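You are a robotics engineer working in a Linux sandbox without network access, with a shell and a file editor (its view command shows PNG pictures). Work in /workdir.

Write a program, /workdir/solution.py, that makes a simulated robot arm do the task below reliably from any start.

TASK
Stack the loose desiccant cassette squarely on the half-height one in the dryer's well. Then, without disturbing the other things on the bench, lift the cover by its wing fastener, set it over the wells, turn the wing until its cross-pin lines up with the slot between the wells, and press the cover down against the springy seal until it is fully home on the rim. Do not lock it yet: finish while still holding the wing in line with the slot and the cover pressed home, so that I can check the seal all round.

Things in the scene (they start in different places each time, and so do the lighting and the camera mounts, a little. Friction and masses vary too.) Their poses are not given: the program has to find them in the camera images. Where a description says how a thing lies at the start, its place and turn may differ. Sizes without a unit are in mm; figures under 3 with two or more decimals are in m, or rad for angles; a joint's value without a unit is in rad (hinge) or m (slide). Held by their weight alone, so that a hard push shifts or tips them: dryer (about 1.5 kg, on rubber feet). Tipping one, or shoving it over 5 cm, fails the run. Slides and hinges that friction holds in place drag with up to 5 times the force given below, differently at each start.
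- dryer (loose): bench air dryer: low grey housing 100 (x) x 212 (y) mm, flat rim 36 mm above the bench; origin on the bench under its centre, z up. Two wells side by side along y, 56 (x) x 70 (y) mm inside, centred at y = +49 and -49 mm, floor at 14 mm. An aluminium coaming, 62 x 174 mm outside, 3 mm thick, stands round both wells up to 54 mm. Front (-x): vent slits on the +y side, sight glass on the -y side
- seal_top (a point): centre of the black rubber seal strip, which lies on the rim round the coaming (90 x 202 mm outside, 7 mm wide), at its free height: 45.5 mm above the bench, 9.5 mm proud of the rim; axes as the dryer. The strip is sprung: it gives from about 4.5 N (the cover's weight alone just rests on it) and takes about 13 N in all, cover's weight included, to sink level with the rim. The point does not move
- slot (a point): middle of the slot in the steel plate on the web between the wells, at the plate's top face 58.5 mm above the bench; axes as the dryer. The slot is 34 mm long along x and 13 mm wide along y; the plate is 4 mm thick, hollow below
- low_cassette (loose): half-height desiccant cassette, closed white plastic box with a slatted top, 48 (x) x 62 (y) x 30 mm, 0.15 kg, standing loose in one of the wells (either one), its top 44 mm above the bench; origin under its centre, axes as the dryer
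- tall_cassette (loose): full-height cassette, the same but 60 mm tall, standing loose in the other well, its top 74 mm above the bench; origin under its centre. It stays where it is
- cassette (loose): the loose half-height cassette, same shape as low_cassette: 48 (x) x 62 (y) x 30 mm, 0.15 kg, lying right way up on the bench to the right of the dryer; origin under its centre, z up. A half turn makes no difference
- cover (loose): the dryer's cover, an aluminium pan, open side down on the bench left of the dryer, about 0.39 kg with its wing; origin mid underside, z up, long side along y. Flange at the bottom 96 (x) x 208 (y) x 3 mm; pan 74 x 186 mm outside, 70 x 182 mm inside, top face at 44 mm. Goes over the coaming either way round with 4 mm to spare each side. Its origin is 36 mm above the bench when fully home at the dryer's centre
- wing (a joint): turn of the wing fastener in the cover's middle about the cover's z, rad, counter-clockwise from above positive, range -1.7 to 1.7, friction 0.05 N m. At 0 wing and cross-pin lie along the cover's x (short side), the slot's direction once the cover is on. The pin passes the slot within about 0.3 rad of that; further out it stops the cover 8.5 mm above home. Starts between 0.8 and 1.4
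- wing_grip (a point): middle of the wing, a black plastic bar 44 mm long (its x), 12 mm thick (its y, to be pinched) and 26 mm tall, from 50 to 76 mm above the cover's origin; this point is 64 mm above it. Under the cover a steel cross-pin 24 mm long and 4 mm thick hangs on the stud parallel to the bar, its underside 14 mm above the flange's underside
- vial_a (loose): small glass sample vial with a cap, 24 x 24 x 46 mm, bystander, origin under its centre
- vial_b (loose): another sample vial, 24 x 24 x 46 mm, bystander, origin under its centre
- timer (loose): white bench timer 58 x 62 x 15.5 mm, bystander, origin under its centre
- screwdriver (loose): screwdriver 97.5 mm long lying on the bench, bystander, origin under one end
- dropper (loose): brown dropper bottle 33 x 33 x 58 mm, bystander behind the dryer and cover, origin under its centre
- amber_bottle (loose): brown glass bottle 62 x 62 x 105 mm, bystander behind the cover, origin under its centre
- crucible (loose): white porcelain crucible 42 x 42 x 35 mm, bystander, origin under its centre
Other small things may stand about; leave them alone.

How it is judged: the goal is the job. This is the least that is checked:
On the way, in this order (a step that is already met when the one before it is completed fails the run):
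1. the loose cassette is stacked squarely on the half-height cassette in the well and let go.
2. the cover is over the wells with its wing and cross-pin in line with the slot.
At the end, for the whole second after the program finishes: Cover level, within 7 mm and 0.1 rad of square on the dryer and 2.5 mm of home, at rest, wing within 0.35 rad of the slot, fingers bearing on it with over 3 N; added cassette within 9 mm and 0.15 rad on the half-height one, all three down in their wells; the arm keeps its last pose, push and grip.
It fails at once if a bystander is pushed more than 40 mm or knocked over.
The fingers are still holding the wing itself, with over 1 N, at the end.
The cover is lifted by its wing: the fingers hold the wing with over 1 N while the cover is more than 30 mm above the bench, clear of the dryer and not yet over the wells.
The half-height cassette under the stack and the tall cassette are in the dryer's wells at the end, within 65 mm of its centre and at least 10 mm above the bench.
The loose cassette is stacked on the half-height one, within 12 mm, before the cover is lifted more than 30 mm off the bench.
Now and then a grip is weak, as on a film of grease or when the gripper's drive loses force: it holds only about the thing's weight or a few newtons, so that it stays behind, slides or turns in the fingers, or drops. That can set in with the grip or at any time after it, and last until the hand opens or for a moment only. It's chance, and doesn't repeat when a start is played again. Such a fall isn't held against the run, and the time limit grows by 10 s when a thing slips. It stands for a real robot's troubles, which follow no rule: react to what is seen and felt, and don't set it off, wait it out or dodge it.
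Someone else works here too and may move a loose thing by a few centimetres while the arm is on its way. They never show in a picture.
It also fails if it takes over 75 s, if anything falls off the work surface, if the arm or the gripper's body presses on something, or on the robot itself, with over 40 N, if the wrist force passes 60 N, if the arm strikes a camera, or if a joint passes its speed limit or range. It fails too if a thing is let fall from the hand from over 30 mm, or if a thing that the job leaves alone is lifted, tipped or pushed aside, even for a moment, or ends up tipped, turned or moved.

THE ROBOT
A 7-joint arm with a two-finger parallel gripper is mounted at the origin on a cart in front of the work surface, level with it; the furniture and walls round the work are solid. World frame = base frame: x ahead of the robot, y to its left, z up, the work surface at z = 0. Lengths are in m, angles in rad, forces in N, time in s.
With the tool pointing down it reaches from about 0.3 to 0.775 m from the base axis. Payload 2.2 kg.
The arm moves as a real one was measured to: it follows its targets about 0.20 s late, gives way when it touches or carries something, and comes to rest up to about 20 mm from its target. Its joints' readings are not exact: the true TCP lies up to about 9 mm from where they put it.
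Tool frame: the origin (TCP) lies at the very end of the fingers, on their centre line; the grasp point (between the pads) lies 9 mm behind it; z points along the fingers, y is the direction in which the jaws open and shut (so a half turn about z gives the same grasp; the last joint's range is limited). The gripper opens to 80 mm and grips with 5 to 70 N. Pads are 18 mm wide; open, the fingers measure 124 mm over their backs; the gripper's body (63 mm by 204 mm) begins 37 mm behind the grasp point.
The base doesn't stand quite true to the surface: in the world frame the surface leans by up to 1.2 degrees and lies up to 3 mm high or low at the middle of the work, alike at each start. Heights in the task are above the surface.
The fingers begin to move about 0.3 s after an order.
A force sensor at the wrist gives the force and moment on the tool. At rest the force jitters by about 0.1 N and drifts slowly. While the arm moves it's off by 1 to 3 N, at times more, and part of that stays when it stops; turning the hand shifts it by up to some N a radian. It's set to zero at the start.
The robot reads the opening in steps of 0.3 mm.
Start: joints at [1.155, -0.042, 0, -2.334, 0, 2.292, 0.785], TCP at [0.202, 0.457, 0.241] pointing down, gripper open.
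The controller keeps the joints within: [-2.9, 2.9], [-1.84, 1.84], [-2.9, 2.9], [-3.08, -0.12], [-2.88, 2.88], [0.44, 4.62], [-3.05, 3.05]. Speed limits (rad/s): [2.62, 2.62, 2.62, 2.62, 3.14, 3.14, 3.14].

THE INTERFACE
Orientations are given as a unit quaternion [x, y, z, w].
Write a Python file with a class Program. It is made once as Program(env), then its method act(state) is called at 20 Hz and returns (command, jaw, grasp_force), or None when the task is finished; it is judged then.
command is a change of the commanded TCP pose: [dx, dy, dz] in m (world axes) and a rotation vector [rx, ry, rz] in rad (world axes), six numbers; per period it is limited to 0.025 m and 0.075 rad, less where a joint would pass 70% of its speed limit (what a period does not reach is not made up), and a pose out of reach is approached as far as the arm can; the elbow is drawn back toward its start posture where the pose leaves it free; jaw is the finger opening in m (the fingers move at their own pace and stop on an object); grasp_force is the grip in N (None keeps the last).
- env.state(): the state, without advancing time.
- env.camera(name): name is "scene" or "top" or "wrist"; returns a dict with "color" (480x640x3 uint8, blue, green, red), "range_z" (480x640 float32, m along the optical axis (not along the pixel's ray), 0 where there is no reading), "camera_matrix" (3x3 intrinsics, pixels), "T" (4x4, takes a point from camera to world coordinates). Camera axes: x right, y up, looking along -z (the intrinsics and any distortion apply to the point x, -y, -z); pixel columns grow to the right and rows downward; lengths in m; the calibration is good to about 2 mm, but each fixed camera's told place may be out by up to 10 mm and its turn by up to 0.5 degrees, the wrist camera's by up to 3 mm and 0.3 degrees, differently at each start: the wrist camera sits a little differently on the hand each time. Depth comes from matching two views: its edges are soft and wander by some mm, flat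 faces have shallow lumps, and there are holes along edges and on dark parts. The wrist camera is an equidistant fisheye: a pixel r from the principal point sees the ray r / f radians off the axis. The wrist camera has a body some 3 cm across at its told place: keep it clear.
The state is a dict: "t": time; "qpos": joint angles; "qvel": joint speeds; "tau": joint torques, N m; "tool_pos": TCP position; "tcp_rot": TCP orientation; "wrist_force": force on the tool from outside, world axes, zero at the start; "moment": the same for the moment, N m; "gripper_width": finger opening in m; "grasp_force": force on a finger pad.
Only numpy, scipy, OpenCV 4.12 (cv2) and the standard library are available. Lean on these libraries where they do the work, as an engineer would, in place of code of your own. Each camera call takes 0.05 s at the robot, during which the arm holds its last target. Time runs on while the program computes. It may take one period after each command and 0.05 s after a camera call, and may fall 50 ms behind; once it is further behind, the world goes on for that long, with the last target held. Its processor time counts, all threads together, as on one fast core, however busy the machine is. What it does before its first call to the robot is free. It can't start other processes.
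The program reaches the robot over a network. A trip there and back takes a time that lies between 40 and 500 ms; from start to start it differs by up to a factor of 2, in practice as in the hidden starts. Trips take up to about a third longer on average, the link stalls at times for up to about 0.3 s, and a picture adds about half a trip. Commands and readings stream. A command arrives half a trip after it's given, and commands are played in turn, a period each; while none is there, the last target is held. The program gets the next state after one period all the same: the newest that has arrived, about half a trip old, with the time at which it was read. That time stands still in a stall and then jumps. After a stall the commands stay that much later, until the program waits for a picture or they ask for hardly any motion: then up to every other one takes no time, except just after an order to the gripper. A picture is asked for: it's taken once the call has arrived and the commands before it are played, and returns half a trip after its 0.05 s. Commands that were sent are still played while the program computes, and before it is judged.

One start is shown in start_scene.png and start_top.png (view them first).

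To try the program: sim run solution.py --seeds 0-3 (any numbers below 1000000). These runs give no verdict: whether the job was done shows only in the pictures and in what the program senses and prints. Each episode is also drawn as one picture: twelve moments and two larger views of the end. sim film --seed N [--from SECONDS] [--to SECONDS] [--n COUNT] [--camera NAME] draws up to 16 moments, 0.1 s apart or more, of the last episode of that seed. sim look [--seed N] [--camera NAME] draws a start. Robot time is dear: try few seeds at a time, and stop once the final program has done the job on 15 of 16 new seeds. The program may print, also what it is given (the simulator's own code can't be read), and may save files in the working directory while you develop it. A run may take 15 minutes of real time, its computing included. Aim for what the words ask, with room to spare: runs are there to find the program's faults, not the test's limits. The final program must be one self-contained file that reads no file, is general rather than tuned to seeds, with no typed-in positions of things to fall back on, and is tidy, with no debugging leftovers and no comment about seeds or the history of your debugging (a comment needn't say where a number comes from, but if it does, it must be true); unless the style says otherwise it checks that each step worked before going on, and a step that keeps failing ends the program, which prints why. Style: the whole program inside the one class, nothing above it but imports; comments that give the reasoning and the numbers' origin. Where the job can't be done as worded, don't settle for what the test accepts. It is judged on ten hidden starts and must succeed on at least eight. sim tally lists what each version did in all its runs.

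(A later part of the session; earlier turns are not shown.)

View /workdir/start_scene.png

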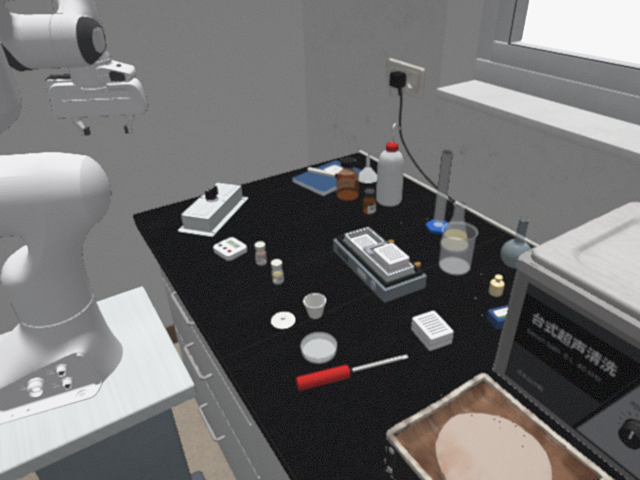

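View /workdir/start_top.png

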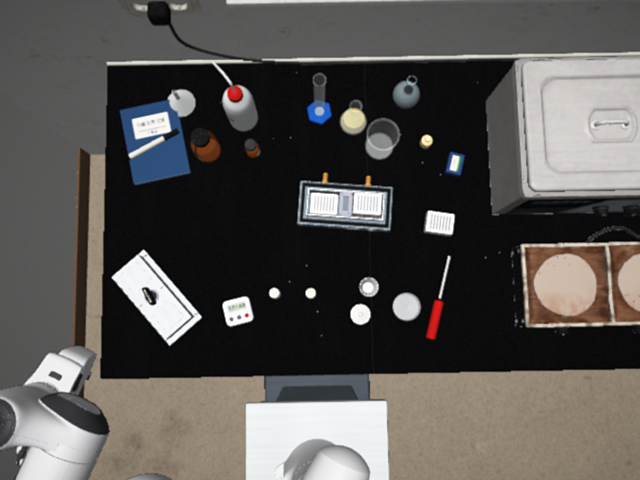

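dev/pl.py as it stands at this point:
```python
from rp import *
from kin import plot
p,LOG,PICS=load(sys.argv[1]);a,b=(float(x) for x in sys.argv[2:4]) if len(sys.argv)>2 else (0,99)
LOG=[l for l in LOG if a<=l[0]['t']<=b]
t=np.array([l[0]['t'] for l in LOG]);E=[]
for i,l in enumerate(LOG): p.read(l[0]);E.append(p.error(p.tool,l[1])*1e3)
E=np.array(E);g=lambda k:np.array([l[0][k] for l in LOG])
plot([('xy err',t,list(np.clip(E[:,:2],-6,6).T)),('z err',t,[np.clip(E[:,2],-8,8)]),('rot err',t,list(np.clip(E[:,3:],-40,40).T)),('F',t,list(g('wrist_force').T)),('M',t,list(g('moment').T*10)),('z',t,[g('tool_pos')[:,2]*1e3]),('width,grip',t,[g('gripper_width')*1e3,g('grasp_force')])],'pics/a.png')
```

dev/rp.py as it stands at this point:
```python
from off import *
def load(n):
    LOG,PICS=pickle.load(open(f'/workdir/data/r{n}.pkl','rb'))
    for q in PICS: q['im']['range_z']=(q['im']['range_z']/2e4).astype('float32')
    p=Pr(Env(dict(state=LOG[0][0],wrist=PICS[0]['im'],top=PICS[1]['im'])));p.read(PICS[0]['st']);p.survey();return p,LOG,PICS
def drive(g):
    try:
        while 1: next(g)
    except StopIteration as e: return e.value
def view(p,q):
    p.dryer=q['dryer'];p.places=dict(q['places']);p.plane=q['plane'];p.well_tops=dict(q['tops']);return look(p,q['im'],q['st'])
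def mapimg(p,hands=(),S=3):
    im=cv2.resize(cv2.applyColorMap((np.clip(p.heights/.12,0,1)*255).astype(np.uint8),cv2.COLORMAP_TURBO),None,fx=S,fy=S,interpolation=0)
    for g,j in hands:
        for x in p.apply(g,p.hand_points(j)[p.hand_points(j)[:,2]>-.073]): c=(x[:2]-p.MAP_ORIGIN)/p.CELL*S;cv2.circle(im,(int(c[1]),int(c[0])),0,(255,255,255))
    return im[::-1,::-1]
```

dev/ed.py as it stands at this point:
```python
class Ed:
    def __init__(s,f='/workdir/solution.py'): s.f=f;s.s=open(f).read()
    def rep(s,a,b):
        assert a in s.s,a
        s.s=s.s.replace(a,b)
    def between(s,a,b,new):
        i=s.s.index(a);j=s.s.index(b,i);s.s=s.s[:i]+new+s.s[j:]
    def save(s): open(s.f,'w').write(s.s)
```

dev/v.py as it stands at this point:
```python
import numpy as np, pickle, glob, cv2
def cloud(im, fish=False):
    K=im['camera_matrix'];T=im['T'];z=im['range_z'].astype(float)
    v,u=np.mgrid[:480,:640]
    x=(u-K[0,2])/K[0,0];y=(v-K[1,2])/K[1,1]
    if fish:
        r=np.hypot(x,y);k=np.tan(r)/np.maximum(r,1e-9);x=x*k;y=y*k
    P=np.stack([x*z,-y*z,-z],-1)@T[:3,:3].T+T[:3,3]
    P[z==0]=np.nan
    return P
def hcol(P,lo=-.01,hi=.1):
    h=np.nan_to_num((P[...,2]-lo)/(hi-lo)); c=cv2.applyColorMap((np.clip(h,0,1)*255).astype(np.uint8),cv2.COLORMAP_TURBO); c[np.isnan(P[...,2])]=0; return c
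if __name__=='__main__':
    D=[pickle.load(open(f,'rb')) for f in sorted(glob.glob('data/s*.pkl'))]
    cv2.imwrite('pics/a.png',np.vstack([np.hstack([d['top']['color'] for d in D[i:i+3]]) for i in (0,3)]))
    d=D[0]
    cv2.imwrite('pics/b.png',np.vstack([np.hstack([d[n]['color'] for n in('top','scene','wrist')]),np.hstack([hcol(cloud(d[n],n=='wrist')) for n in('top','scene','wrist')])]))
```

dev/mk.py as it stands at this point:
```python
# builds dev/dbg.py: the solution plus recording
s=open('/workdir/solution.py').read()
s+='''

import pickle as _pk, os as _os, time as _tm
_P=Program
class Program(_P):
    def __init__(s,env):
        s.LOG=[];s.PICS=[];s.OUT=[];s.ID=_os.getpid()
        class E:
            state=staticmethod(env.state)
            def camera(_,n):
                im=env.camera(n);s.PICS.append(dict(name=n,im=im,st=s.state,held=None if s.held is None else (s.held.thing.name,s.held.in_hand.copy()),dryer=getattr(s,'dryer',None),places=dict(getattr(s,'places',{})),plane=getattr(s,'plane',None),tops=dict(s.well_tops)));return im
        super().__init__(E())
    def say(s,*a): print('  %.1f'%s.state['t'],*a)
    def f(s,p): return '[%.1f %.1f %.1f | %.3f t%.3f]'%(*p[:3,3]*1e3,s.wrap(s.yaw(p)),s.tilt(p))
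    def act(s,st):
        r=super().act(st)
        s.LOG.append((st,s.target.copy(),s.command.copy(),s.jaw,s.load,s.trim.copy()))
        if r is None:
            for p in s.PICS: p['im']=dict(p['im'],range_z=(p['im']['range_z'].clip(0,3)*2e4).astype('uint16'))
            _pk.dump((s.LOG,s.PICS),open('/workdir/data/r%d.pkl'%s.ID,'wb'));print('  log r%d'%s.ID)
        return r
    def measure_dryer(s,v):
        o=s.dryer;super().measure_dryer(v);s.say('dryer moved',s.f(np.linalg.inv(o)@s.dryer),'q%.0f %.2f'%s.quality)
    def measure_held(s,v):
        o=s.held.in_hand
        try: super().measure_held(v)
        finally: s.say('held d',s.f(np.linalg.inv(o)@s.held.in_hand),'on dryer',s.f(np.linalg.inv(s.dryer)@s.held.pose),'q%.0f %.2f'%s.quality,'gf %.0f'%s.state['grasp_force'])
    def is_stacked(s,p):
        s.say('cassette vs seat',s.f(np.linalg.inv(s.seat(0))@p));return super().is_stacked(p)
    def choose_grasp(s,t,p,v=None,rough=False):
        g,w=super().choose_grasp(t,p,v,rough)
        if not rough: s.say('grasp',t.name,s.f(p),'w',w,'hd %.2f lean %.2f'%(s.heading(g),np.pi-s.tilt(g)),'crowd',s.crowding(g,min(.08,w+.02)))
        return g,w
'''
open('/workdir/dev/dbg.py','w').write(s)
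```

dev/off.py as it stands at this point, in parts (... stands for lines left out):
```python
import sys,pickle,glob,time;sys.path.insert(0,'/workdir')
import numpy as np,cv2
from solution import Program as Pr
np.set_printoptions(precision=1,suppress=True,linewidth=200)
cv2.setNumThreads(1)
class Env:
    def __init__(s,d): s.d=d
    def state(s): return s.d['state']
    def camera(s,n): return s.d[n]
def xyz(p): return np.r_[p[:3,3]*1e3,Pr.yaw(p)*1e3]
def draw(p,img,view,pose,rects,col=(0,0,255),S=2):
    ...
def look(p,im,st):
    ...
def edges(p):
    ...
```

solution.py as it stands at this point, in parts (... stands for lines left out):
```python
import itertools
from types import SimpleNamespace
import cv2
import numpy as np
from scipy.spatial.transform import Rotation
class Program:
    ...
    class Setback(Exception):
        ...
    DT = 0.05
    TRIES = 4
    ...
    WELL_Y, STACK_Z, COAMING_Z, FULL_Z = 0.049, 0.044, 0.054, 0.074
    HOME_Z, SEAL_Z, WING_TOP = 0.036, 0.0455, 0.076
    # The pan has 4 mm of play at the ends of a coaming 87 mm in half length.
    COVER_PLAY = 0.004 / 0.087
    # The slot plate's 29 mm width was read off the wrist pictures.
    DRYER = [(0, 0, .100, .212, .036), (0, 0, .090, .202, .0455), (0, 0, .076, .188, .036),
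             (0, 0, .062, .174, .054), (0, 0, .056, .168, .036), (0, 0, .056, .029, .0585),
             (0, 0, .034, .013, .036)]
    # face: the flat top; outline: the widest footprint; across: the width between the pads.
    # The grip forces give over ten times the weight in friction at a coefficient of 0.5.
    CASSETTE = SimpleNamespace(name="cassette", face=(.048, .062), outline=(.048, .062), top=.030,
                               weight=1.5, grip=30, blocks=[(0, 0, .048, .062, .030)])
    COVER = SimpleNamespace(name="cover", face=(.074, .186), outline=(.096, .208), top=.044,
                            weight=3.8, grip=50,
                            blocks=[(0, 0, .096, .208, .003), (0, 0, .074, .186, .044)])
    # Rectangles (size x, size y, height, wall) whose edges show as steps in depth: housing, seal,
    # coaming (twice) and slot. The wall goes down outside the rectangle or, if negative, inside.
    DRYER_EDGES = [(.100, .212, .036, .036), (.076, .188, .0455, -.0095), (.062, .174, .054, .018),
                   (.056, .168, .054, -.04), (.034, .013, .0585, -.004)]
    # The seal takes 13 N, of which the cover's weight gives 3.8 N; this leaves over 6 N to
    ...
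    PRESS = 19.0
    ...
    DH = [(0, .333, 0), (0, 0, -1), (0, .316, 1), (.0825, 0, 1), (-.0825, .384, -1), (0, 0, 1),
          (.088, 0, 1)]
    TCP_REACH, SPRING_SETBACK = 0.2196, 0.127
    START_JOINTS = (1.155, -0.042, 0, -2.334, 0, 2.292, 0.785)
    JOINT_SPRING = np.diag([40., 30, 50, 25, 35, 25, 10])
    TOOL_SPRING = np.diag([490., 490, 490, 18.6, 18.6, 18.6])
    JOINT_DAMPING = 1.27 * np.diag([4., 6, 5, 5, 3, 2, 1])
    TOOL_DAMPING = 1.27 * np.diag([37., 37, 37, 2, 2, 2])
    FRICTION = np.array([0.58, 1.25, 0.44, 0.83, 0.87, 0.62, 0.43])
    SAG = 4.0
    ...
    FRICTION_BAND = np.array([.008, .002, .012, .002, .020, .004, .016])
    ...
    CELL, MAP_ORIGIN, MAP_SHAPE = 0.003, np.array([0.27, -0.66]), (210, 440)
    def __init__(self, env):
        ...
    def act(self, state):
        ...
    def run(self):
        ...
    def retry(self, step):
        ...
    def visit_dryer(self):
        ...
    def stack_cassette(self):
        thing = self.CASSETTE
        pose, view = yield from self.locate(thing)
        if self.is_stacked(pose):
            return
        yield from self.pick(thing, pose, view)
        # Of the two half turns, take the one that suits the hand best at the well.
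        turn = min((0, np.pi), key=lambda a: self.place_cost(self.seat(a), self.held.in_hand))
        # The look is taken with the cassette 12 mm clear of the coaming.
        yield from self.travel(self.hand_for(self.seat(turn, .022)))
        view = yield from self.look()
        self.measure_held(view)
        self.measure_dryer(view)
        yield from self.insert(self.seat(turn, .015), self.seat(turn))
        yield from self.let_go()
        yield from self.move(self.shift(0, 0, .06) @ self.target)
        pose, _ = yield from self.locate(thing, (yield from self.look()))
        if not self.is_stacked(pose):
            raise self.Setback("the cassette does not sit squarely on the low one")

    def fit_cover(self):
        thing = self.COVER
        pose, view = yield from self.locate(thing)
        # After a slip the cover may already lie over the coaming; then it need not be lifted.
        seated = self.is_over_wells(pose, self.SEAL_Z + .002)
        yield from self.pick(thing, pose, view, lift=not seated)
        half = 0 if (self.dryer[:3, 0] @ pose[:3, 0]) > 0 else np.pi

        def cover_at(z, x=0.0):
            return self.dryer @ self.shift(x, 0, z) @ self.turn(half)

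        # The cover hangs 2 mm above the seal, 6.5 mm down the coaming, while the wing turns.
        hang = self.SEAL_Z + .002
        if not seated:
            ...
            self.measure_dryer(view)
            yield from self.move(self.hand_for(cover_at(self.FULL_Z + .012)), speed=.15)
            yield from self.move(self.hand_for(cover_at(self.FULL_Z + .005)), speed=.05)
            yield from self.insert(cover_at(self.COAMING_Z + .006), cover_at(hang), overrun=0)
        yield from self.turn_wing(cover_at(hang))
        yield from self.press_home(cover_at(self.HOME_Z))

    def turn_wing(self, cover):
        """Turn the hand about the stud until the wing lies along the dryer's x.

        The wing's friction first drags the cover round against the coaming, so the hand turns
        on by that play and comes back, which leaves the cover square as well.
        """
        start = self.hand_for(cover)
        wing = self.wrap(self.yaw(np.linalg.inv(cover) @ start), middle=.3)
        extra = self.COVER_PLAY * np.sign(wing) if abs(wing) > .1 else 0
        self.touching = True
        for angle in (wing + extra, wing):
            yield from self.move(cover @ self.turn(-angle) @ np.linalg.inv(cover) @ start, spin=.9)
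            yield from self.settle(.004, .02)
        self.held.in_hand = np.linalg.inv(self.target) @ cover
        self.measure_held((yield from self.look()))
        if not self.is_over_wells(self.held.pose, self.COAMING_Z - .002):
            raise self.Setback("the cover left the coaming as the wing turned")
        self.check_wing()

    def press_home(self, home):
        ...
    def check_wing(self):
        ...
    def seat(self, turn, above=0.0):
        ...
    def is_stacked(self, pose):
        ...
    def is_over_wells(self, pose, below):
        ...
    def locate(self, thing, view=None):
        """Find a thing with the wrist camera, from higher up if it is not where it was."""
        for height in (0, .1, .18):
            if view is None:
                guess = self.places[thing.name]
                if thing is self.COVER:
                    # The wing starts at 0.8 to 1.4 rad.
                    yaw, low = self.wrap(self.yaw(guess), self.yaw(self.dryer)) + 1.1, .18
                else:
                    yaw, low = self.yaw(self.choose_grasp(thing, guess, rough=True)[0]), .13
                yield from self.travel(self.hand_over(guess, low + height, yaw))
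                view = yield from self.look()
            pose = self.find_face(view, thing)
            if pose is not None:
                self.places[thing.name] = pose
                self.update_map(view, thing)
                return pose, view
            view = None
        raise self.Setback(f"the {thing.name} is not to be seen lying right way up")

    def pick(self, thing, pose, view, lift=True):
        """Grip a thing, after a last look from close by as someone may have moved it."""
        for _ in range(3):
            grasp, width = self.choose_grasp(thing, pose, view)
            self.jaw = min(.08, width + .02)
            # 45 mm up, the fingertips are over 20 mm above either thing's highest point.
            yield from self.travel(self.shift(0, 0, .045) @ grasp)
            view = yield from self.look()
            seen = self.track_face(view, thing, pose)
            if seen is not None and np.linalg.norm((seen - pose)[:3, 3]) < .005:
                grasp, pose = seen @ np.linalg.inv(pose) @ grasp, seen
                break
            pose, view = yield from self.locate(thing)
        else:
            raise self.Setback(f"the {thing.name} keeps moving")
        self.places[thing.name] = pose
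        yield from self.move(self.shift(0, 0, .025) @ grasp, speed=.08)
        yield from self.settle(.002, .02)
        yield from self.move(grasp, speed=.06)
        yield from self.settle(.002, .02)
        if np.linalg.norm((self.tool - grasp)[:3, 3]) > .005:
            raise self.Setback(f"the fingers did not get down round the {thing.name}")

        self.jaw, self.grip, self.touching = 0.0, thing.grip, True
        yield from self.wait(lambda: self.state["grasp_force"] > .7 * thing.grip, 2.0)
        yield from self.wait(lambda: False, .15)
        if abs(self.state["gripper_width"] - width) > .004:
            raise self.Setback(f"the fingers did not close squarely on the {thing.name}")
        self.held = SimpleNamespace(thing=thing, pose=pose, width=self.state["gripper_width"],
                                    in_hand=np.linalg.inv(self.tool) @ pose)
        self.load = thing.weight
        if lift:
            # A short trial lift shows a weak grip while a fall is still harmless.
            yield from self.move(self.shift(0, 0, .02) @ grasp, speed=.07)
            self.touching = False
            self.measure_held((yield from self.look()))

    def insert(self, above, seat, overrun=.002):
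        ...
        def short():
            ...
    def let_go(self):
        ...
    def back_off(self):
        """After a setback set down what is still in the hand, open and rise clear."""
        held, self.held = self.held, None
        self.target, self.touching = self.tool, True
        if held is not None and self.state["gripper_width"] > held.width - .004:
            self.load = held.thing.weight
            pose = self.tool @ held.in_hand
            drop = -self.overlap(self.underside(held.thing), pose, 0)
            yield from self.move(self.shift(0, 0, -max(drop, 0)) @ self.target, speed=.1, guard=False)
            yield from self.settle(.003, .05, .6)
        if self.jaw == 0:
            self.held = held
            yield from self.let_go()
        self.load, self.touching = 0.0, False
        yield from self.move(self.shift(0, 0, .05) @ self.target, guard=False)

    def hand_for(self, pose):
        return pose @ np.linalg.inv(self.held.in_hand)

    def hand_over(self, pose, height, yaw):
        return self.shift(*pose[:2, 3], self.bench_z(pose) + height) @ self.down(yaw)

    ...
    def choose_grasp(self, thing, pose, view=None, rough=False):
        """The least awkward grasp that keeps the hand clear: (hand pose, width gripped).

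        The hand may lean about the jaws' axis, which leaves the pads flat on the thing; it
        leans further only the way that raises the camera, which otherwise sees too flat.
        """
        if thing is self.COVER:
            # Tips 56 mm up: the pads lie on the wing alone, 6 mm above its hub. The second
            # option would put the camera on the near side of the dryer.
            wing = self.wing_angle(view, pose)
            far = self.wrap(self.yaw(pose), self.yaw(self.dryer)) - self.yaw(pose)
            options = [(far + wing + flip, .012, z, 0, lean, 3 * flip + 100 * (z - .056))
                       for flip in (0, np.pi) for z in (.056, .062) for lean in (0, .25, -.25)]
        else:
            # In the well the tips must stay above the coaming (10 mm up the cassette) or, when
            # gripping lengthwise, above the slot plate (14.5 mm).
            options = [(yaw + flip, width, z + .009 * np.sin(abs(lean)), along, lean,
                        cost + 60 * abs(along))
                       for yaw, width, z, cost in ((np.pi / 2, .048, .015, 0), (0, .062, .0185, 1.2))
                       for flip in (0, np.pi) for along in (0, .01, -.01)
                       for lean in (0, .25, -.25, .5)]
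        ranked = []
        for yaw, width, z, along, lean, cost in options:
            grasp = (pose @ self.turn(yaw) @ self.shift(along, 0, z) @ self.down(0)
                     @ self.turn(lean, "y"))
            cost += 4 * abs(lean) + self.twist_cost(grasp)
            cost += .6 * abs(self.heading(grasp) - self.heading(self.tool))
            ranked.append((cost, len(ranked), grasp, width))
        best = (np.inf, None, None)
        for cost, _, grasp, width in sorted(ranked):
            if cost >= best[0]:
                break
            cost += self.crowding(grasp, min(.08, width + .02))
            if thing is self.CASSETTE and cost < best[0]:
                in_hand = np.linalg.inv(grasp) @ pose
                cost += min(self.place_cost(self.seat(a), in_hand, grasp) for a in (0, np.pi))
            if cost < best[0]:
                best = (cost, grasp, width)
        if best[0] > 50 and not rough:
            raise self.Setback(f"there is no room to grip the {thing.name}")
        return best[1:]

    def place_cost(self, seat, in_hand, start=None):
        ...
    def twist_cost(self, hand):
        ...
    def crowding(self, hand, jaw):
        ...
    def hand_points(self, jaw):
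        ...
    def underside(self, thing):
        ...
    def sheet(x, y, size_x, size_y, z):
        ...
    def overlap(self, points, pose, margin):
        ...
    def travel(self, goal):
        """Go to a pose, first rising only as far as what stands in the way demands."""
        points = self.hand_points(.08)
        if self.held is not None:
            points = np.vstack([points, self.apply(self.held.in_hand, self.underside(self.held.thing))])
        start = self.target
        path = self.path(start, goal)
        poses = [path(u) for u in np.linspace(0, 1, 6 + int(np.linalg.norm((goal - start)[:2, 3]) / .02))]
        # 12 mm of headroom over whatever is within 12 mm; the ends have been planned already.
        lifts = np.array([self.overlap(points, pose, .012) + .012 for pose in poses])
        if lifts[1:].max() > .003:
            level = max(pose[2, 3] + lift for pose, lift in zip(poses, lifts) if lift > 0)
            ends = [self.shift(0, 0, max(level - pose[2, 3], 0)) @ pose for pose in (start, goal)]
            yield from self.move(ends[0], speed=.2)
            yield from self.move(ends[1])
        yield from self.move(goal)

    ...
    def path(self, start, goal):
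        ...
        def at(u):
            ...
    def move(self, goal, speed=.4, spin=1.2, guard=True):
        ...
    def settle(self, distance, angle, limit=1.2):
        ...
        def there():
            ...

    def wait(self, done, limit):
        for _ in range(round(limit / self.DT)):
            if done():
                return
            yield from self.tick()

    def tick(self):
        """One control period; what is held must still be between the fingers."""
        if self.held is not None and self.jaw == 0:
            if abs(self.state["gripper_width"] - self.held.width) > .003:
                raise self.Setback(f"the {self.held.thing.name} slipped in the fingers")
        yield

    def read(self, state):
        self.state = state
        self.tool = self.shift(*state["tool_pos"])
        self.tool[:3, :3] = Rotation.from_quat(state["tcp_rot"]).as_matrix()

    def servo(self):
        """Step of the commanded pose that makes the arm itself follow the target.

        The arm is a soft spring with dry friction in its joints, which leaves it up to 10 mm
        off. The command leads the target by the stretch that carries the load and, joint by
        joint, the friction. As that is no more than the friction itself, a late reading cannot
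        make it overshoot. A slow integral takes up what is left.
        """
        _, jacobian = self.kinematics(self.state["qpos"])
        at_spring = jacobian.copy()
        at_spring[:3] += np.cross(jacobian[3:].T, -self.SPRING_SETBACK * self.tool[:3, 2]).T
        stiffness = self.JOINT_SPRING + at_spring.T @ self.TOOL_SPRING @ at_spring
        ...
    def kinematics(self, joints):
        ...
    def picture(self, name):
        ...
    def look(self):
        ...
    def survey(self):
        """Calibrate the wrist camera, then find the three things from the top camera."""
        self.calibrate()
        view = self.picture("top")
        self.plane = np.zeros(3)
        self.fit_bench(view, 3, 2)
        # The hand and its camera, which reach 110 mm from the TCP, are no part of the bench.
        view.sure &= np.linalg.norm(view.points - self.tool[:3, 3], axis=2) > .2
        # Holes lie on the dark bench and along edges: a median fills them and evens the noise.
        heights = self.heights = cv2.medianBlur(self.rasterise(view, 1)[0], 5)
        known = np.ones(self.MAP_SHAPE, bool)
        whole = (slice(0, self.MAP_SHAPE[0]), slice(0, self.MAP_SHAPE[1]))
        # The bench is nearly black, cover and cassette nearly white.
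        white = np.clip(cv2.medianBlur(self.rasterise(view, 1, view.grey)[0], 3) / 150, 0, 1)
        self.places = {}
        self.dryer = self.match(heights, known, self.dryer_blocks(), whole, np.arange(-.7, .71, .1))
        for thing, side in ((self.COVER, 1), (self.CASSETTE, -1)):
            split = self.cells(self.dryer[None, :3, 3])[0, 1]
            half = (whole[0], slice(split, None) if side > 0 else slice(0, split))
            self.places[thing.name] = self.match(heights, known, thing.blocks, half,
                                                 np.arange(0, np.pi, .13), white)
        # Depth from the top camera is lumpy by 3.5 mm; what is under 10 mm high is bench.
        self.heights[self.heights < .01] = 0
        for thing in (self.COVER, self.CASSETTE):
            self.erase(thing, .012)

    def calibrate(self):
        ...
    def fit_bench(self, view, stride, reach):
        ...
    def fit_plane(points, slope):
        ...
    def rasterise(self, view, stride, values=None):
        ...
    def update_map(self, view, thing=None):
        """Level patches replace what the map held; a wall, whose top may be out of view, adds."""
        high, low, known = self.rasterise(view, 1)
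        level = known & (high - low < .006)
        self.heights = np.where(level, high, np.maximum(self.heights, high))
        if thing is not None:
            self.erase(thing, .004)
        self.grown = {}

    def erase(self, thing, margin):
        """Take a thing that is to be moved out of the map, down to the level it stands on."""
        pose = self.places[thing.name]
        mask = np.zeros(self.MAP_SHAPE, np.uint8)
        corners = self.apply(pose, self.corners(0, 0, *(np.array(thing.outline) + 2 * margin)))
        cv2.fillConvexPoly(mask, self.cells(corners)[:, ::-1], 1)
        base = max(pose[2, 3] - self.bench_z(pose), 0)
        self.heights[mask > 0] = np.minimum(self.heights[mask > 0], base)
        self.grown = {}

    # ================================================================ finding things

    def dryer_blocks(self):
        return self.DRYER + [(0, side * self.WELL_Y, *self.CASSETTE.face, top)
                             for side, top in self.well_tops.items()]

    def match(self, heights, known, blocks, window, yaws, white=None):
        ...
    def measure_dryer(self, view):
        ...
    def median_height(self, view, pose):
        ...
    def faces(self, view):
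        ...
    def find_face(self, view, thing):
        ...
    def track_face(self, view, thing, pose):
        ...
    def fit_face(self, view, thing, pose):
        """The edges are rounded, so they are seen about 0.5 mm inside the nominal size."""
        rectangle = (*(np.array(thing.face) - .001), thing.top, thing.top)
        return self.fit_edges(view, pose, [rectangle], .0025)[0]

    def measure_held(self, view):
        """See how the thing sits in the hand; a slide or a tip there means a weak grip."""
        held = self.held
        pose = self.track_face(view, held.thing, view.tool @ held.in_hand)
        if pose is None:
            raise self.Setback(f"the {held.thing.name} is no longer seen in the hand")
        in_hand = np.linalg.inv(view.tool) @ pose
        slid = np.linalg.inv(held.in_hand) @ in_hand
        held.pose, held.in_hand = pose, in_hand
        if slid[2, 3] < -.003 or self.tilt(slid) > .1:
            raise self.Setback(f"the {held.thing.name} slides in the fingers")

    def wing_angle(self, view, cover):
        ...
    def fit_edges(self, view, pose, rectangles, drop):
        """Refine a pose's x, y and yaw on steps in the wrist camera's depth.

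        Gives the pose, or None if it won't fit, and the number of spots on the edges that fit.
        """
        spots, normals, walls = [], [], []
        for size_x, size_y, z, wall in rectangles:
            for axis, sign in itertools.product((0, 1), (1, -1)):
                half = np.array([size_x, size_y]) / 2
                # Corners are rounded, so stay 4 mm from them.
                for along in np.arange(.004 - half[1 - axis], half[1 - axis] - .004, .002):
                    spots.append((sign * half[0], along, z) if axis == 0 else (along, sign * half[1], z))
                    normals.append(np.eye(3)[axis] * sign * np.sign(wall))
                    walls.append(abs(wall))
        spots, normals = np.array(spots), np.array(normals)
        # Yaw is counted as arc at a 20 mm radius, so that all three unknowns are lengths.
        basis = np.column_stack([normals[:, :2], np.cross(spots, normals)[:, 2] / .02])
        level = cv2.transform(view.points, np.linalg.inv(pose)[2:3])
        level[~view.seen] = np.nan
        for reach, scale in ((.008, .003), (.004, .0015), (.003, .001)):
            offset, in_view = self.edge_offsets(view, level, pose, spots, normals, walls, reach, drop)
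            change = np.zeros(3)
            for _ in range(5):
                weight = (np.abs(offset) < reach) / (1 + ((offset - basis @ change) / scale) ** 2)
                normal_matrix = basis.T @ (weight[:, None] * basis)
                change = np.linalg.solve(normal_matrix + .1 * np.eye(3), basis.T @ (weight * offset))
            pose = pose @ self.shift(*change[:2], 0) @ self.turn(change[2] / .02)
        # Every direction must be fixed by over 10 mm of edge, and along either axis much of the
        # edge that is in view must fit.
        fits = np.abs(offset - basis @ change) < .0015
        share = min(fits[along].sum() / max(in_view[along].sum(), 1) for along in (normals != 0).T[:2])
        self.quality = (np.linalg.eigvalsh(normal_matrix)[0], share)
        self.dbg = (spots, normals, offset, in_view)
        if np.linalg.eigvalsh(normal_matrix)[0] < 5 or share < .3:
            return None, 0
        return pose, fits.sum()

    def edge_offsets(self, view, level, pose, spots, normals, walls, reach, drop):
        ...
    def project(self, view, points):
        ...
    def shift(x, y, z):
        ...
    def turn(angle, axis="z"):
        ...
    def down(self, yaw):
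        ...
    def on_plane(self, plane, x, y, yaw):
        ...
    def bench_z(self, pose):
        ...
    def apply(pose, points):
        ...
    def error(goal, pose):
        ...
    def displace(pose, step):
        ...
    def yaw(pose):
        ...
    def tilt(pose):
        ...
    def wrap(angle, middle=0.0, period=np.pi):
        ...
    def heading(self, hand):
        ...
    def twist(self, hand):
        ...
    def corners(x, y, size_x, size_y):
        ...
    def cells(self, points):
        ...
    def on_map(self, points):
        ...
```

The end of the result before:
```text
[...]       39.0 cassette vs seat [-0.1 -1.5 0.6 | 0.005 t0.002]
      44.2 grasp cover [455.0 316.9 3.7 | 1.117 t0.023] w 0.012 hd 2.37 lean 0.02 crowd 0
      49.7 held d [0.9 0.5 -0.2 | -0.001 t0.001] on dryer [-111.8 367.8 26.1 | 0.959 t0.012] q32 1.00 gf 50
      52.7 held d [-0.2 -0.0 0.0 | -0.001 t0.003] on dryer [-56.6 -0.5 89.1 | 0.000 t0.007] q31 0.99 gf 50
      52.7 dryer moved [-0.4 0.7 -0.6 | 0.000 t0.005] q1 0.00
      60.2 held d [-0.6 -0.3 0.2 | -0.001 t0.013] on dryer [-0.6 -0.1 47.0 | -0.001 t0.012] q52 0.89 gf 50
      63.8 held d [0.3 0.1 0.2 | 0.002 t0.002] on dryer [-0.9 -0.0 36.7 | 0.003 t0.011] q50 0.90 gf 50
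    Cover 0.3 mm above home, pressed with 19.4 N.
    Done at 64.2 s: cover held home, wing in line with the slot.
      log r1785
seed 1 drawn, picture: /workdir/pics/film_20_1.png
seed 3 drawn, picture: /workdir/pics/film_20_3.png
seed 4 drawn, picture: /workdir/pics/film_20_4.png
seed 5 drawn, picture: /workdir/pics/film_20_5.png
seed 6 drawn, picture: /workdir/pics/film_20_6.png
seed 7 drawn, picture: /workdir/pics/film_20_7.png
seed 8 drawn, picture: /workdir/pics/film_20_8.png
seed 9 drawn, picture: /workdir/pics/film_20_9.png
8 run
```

```bash
cd /workdir; python3 dev/pl.py 1785 5 36; cat > dev/t3.py <<'E'
from rp import *
ims=[]
for n,ts in ((1785,(6.6,9,13.3,17.2)),(1718,(15.1,30,49.7,53))):
    p,LOG,PICS=load(n);print([round(q['st']['t'],1) for q in PICS])
    for t in ts:
        q=min(PICS,key=lambda q:abs(q['st']['t']-t));v=view(p,q);img=q['im']['color'].copy()
        if q['held']:
            th=p.CASSETTE if q['held'][0]=='cassette' else p.COVER;pose=v.tool@q['held'][1];r=p.track_face(v,th,pose);print(t,p.quality,edges(p));draw(p,img,v,pose if r is None else r,[(*th.face,th.top,1)],S=1)
        ims.append(img)
cv2.imwrite('pics/b.png',np.vstack([np.hstack(ims[:4]),np.hstack(ims[4:])]))
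E
python3 dev/t3.py; sim film --seed 9 --from 11 --to 25 --n 16
```

View /workdir/pics/a.png

View /workdir/pics/b.png

```text
[0.0, 0.0, 4.0, 6.6, 9.3, 13.3, 17.2, 18.6, 22.7, 26.1, 27.4, 31.3, 34.6, 39.0, 44.2, 45.6, 49.7, 52.7, 60.2, 63.8]
13.3 (np.float64(0.0), np.float64(0.0)) 
[0.0, 0.0, 3.6, 7.0, 11.3, 15.1, 20.3, 23.4, 27.1, 30.0, 33.5, 35.7, 36.9, 40.8, 43.7, 49.7, 53.0]
15.1 (np.float64(4.360861585444867), np.float64(0.27450980392156865)) 23.5x-:4/24:-0.9 23.5x+:14/27:-1.4 30.5y-:13/15:-0.9 30.5y+:12/13:-0.9
30 (np.float64(11.566226521241097), np.float64(0.46153846153846156)) 23.5x-:5/25:-1.1 23.5x+:24/27:-1.4 30.5y-:9/12:-0.9 30.5y+:12/14:-0.9
49.7 (np.float64(21.252669192460377), np.float64(0.5625)) 36.5x-:36/46:-0.7 36.5x+:89/89:-0.4 92.5y-:20/33:-0.9 92.5y+:19/31:-1.1
53 (np.float64(26.863992848635828), np.float64(0.5303030303030303)) 36.5x-:36/47:-0.9 36.5x+:89/89:-0.5 92.5y-:27/33:-0.9 92.5y+:13/33:-0.9
picture: /workdir/pics/part_0_9.png
```

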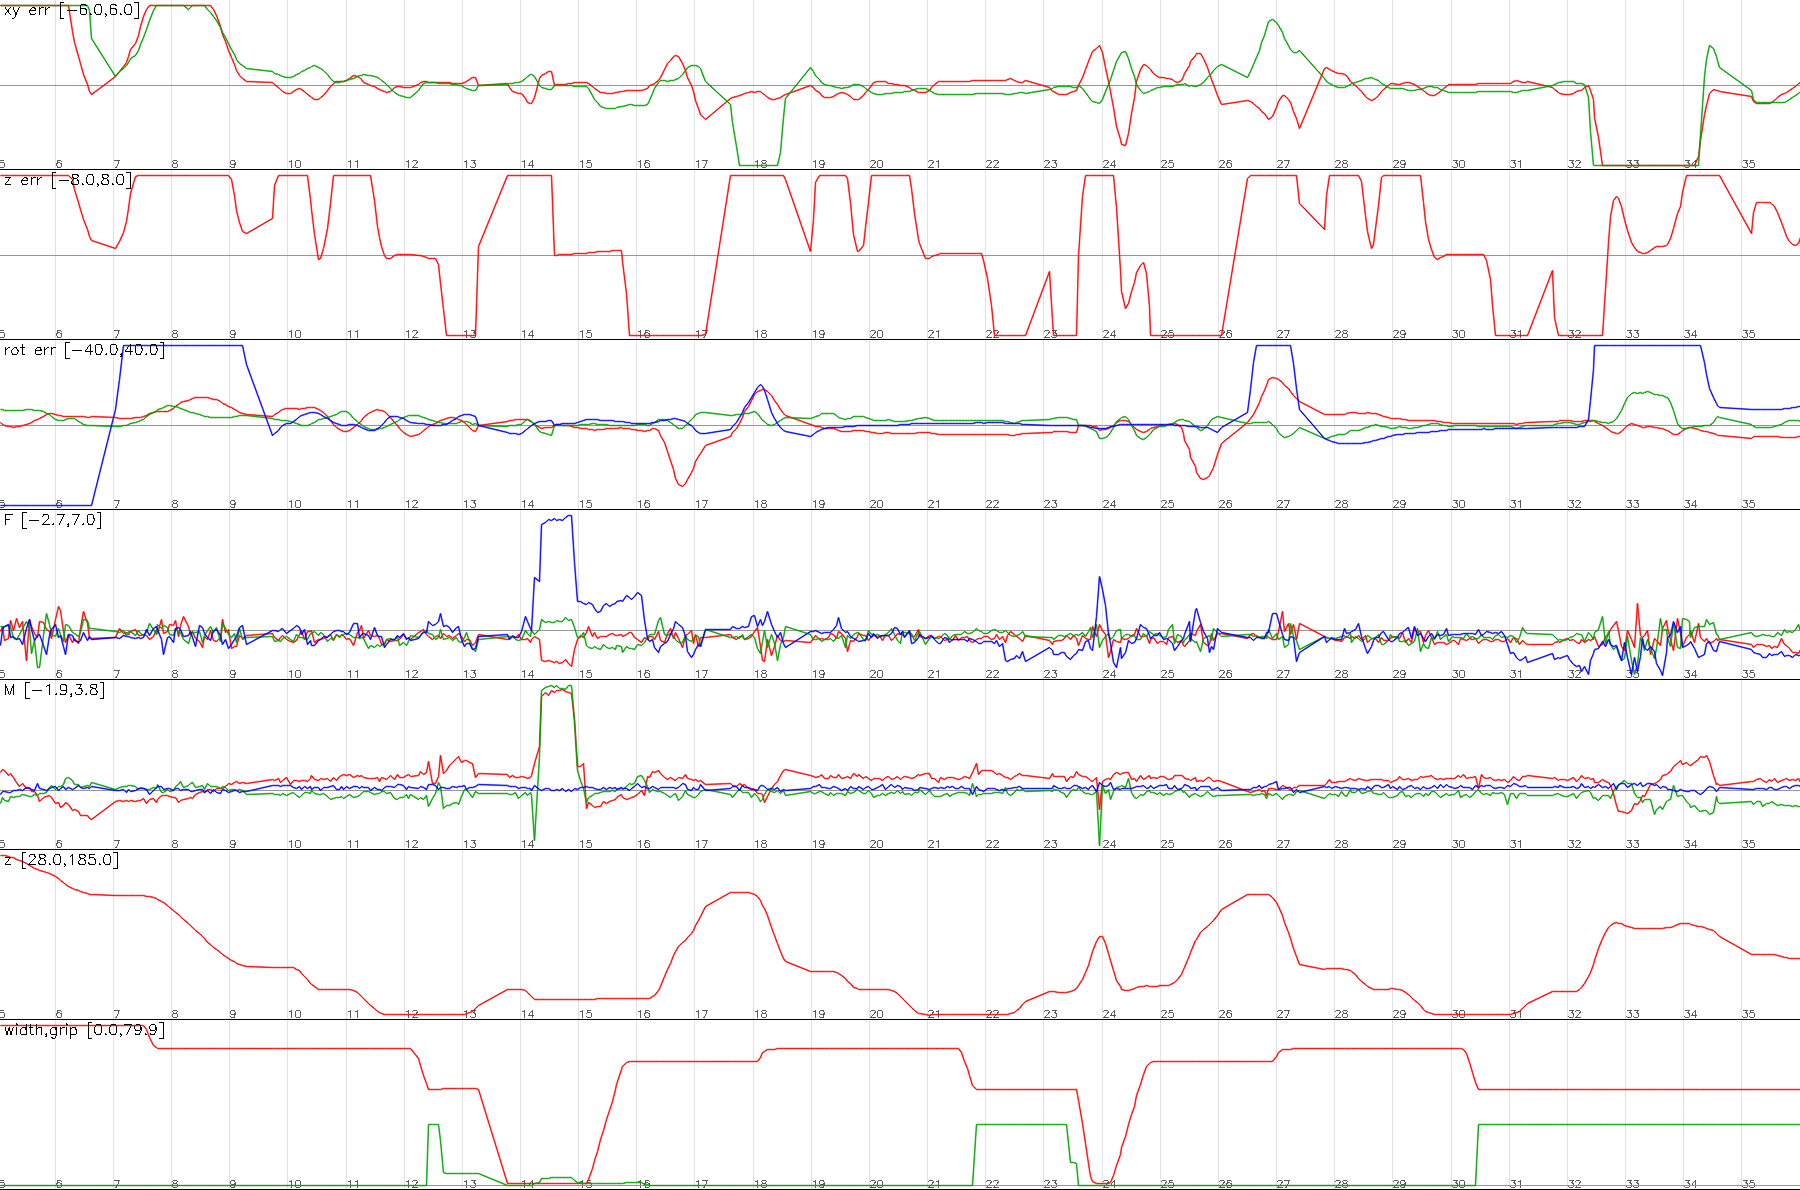

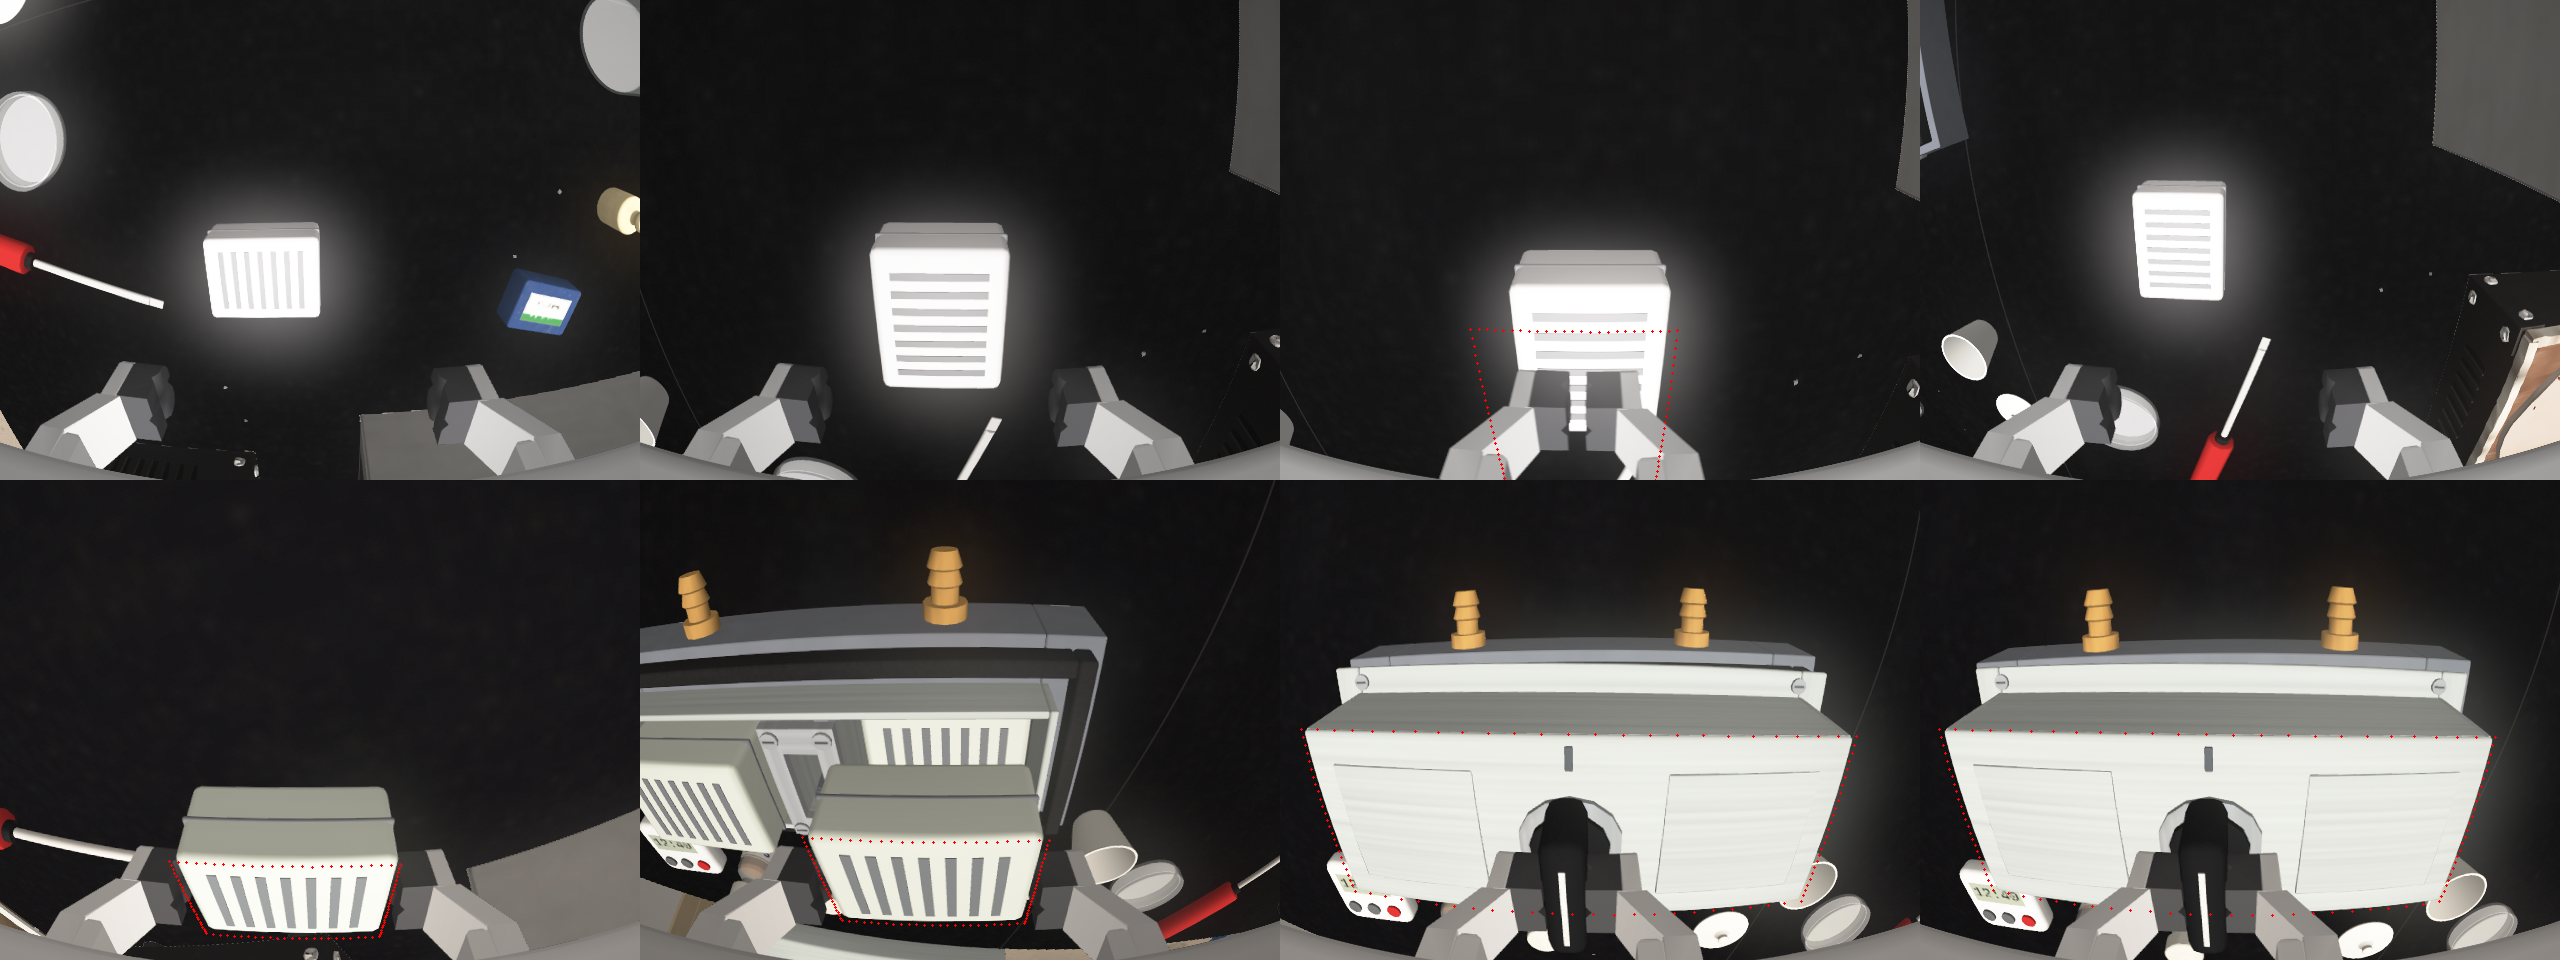

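```bash
cd /workdir; cat > dev/e1.py <<'E'
from ed import Ed
e=Ed()
# edge inset as a fitted unknown
e.between("        # Yaw is counted as arc","        level = cv2.transform","""        # The unknowns, all lengths: x, y, yaw as arc at a 20 mm radius, and how far blur and
        # rounding set all edges in. That is up to 1 mm, and is held near zero unless seen.
        basis = np.column_stack([normals[:, :2], np.cross(spots, normals)[:, 2] / .02,
                                 np.ones(len(spots))])
        prior = np.diag([.1, .1, .1, 2])
""")
e.rep("change = np.zeros(3)","change = np.zeros(4)");e.rep("normal_matrix + .1 * np.eye(3)","normal_matrix + prior")
e.rep("""        self.quality = (np.linalg.eigvalsh(normal_matrix)[0], share)
        self.dbg = (spots, normals, offset, in_view)
        if np.linalg.eigvalsh(normal_matrix)[0] < 5""","        if np.linalg.eigvalsh(normal_matrix[:3, :3])[0] < 5")
e.between('''        """The edges are rounded, so''','''    def measure_held''','''        return self.fit_edges(view, pose, [(*thing.face, thing.top, thing.top)], .0025)[0]

''')
e.rep("self.rays","self.cache")

e.between("        # The look is taken with the cassette 12","        yield from self.let_go()\n        yield from self.move","""        # The look is taken with the cassette 12 mm clear of the coaming.
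        yield from self.insert(lambda z: self.seat(turn, z - self.STACK_Z), self.STACK_Z, .002,
                               look_from=(0, self.COAMING_Z + .012), clear=self.COAMING_Z + .005)
""")
e.between("        def cover_at(z, x=0.0)","    def turn_wing",'''        def cover_at(z):
            return self.dryer @ self.shift(0, 0, z) @ self.turn(half)

        # The cover hangs 2 mm above the seal, 6.5 mm down the coaming, while the wing turns.
        hang = self.SEAL_Z + .002
        if not seated:
            # Straight overhead the cover would hide the dryer; 55 mm to one side, the camera
            # sees past it.
            camera_side = np.sign(np.linalg.inv(self.held.in_hand)[0, 0])
            yield from self.insert(cover_at, hang, 0, clear=self.FULL_Z + .006,
                                   look_from=(-.055 * camera_side, self.FULL_Z + .016))
        self.held.rest = cover_at(self.SEAL_Z)
        yield from self.turn_wing(cover_at(hang))
        yield from self.press_home(cover_at(self.HOME_Z))

''')
e.between("        self.held = SimpleNamespace(thing=thing","    def hand_for",'''        # `rest` is where the thing can be put down again.
        self.held = SimpleNamespace(thing=thing, pose=pose, rest=pose, under_way=False,
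                                    width=self.state["gripper_width"],
                                    in_hand=np.linalg.inv(self.tool) @ pose)
        self.load = thing.weight
        if lift:
            # A short trial lift shows a weak grip while a fall is still harmless.
            yield from self.move(self.shift(0, 0, .02) @ grasp, speed=.07)
            self.touching = False
            self.measure_held((yield from self.look()))
            self.held.under_way = True

    def insert(self, pose_at, seat_z, overrun, look_from, clear):
        """Carry the held thing to the dryer, line it up over its 4 mm fit and lower it in.

        pose_at(z) is its pose on the dryer at that height. It is looked at from (x, z) in
        look_from and lined up at height `clear`.
        """
        def short():
            return (np.linalg.inv(pose_at(seat_z)) @ self.tool @ self.held.in_hand)[2, 3]

        for _ in range(2):
            yield from self.travel(self.hand_for(pose_at(look_from[1]) @ self.shift(look_from[0], 0, 0)))
            view = yield from self.look()
            self.measure_held(view)
            self.measure_dryer(view)
            if np.linalg.norm((self.hand_for(pose_at(clear)) - self.target)[:2, 3]) > .01:
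                yield from self.move(self.hand_for(pose_at(max(look_from[1], self.FULL_Z + .012))), speed=.15)
            yield from self.move(self.hand_for(pose_at(clear)), speed=.06)
            yield from self.settle(.0012, .012, 1.5)
            self.touching = True
            yield from self.move(self.hand_for(pose_at(seat_z - overrun)), speed=.04)
            yield from self.wait(lambda: short() < .001, 1.0)
            if short() < .004:
                self.held.under_way = False
                return
            print(f"{self.state['t']:.1f} s: the {self.held.thing.name} caught on an edge")
            yield from self.move(self.hand_for(pose_at(look_from[1])), speed=.1)
            self.touching = False
        raise self.Setback(f"the {self.held.thing.name} does not go in")

    def let_go(self):
        """Open just enough to free the thing: there is little room beside the wells."""
        self.places[self.held.thing.name] = self.tool @ self.held.in_hand
        self.jaw = min(.08, self.held.width + .014)
        self.held, self.load, self.target = None, 0.0, self.tool
        yield from self.wait(lambda: self.state["gripper_width"] > self.jaw - .003, 1.5)
        self.touching = False

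    def back_off(self):
        """After a setback, put down what is still in the hand, open and rise clear."""
        if self.touching or np.linalg.norm(self.state["wrist_force"]) > 15:
            self.target = self.tool
        if self.held is not None:
            self.load, self.held.under_way = self.held.thing.weight, True
            try:
                # Readings are late: wait for one that tells whether the thing is still there.
                yield from self.wait(lambda: False, .3)
                rest = self.hand_for(self.held.rest)
                if np.linalg.norm((rest - self.target)[:2, 3]) > .008:
                    yield from self.travel(self.shift(0, 0, .02) @ rest)
                self.touching = True
                yield from self.move(rest, speed=.08)
                yield from self.settle(.002, .05, .6)
                yield from self.let_go()
            except self.Setback:
                pass
        if self.held is not None and self.state["gripper_width"] > self.held.width - .003:
            yield from self.let_go()
        elif self.jaw == 0:
            self.jaw = self.state["gripper_width"] + .014
            yield from self.wait(lambda: False, .4)
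        self.held, self.load, self.touching = None, 0.0, False
        yield from self.move(self.shift(0, 0, .05) @ self.target, guard=False)

''')
e.between("    def tick(self)","    def read(",'''    def tick(self):
        """One control period, with a check on the grip.

        A thing that has gone lets the fingers close, and one that turns prises them open. If the
        pad force sags the fingers squeeze harder; then, where the thing can be put down, it is
        gripped anew, but under way the dryer is the nearest place to put it.
        """
        held = self.held
        if held is not None:
            if abs(self.state["gripper_width"] - held.width) > .003:
                self.places[held.thing.name] = self.tool @ held.in_hand
                raise self.Setback(f"the {held.thing.name} slipped from the fingers")
            if self.state["grasp_force"] < .8 * held.thing.grip:
                self.grip = 70
                if not held.under_way:
                    raise self.Setback(f"the grip on the {held.thing.name} is weak")
        yield

''')
e.rep("""        if slid[2, 3] < -.003 or self.tilt(slid) > .1:
""","""        if not held.under_way and (slid[2, 3] < -.003 or self.tilt(slid) > .1):
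""")
e.rep("""                if thing is self.COVER:
                    # The wing starts at 0.8 to 1.4 rad.
                    yaw, low = self.wrap(self.yaw(guess), self.yaw(self.dryer)) + 1.1, .18
                else:
                    yaw, low = self.yaw(self.choose_grasp(thing, guess, rough=True)[0]), .13
                yield from self.travel(self.hand_over(guess, low + height, yaw))
""","""                if np.linalg.norm((guess - self.target)[:2, 3]) < .1:
                    yaw = self.yaw(self.target)
                elif thing is self.COVER:
                    # The wing starts at 0.8 to 1.4 rad.
                    yaw = self.wrap(self.yaw(guess), self.yaw(self.dryer)) + 1.1
                else:
                    yaw = self.yaw(self.choose_grasp(thing, guess, rough=True)[0])
                yield from self.travel(self.hand_over(guess, thing.view + height, yaw))
""")
e.rep("weight=1.5, grip=30,","weight=1.5, grip=30, view=.14,");e.rep("weight=3.8, grip=50,","weight=3.8, grip=50, view=.19,")
e.rep("across: the width between the pads.","view: the TCP height at which\n    # the wrist camera takes it in whole.")
e.rep("""            yield from self.move(ends[1])
        yield from self.move(goal)""","""            yield from self.move(ends[1], speed)
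        yield from self.move(goal, speed)""")
e.rep("""        points = self.hand_points(.08)
        if self.held is not None:
""","""        points, speed = self.hand_points(.08), .4
        if self.held is not None:
            # Slower, so that a thing that slips lands flat; a cassette would tumble from 0.5 m/s.
            speed = .3
""")
e.between('''        """Take a thing that is to be moved out''',"    # ================================================================ finding",'''        """Take a thing that is to be moved out of the map, but not the dryer if it lies on that."""
        outline = (0, 0, *(np.array(thing.outline) + 2 * margin))
        self.heights[self.footprint(self.places[thing.name], outline)] = 0
        for block in self.dryer_blocks():
            cells = self.footprint(self.dryer, block[:4])
            self.heights[cells] = np.maximum(self.heights[cells], min(block[4], self.COAMING_Z))
        for side, top in self.well_tops.items():
            cells = self.footprint(self.dryer, (0, side * self.WELL_Y, *self.CASSETTE.face))
            self.heights[cells] = np.maximum(self.heights[cells], top)
        self.grown = {}

    def footprint(self, pose, rectangle):
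        mask = np.zeros(self.MAP_SHAPE, np.uint8)
        cv2.fillConvexPoly(mask, self.cells(self.apply(pose, self.corners(*rectangle)))[:, ::-1], 1)
        return mask > 0

''')
e.between("        for block in self.dryer_blocks():\n            cells","        self.grown = {}\n\n    def footprint","""        for block in self.dryer_blocks():
            cells = self.footprint(self.dryer, block[:4])
            self.heights[cells] = np.maximum(self.heights[cells], block[4])
""")
e.rep("""        for thing in (self.COVER, self.CASSETTE):
            self.erase(thing, .012)""","""        for thing in (self.COVER, self.CASSETTE):
            self.erase(thing, .012)""")
e.save()
e=Ed('dev/mk.py')
e.rep("s+='''","""s=s.replace("        if np.linalg.eigvalsh(normal_matrix[:3, :3])[0] < 5","        self.quality = (np.linalg.eigvalsh(normal_matrix[:3,:3])[0], share);self.dbg = (spots, normals, offset, in_view)\\n        if np.linalg.eigvalsh(normal_matrix[:3, :3])[0] < 5")
open('/workdir/dev/solq.py','w').write(s)
s+='''""")
e.rep(",'q%.0f %.2f'%s.quality)\n    def measure_held",")\n    def measure_held")
e.save()
e=Ed('dev/off.py');e.rep("from solution import","from solq import");e.save()
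E
python3 dev/e1.py; python3 dev/mk.py
cat > dev/all.py <<'E'
# replay every recorded held-thing / dryer look
from rp import *
for n in sys.argv[1:]:
    p,LOG,PICS=load(n);o=[]
    for q in PICS[2:]:
        if not q['held']: continue
        v=view(p,q);th=p.CASSETTE if q['held'][0]=='cassette' else p.COVER;pose=v.tool@q['held'][1];r=p.track_face(v,th,pose)
        o.append('%s q%.0f/%.2f'%(th.name[:3],*p.quality)+('' if r is not None else ' NONE'))
    print(n,' | '.join(o))
E
python3 dev/all.py 1541 1542 1718 1719 1720 1721 1761 1764 1777 1785
```

```text
1541 cas q19/0.95 | cas q19/0.95 | cov q39/0.91 | cov q37/0.89 | cov q51/0.88 | cov q51/0.88
1542 cas q18/0.87 | cas q18/0.87 | cov q30/0.92 | cov q30/0.94 | cov q25/0.42 | cov q32/0.54
1718 cas q10/0.51 | cas q17/0.62 | cas q17/0.52 | cov q31/0.79 | cov q31/0.79 | cov q17/0.31 | cov q21/0.35
1719 cas q26/0.90 | cas q24/0.90 | cov q33/0.92 | cov q36/0.89 | cov q34/0.58 | cov q41/0.69
1720 cas q27/0.85 | cas q22/0.81 | cov q30/1.00 | cov q31/1.00 | cov q35/0.56 | cov q32/0.57
1721 cas q25/0.90 | cas q25/0.93 | cov q31/1.00 | cov q31/0.99 | cov q30/0.50 | cov q32/0.55
1761 cas q18/0.88 | cas q18/0.95 | cov q35/0.82 | cov q34/0.78 | cov q36/0.58 | cov q36/0.61
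1764 cas q18/0.93 | cas q18/0.88 | cov q32/0.77 | cov q31/0.76 | cov q29/0.52 | cov q31/0.52
1777 cas q17/0.93 | cas q16/0.93 | cov q36/0.81 | cov q35/0.81 | cov q30/0.51 | cov q39/0.64
1785 cas q-0/0.00 NONE | cas q17/0.93 | cas q17/0.93 | cas q16/0.93 | cov q31/1.00 | cov q32/0.98 | cov q50/0.85 | cov q46/0.77
```

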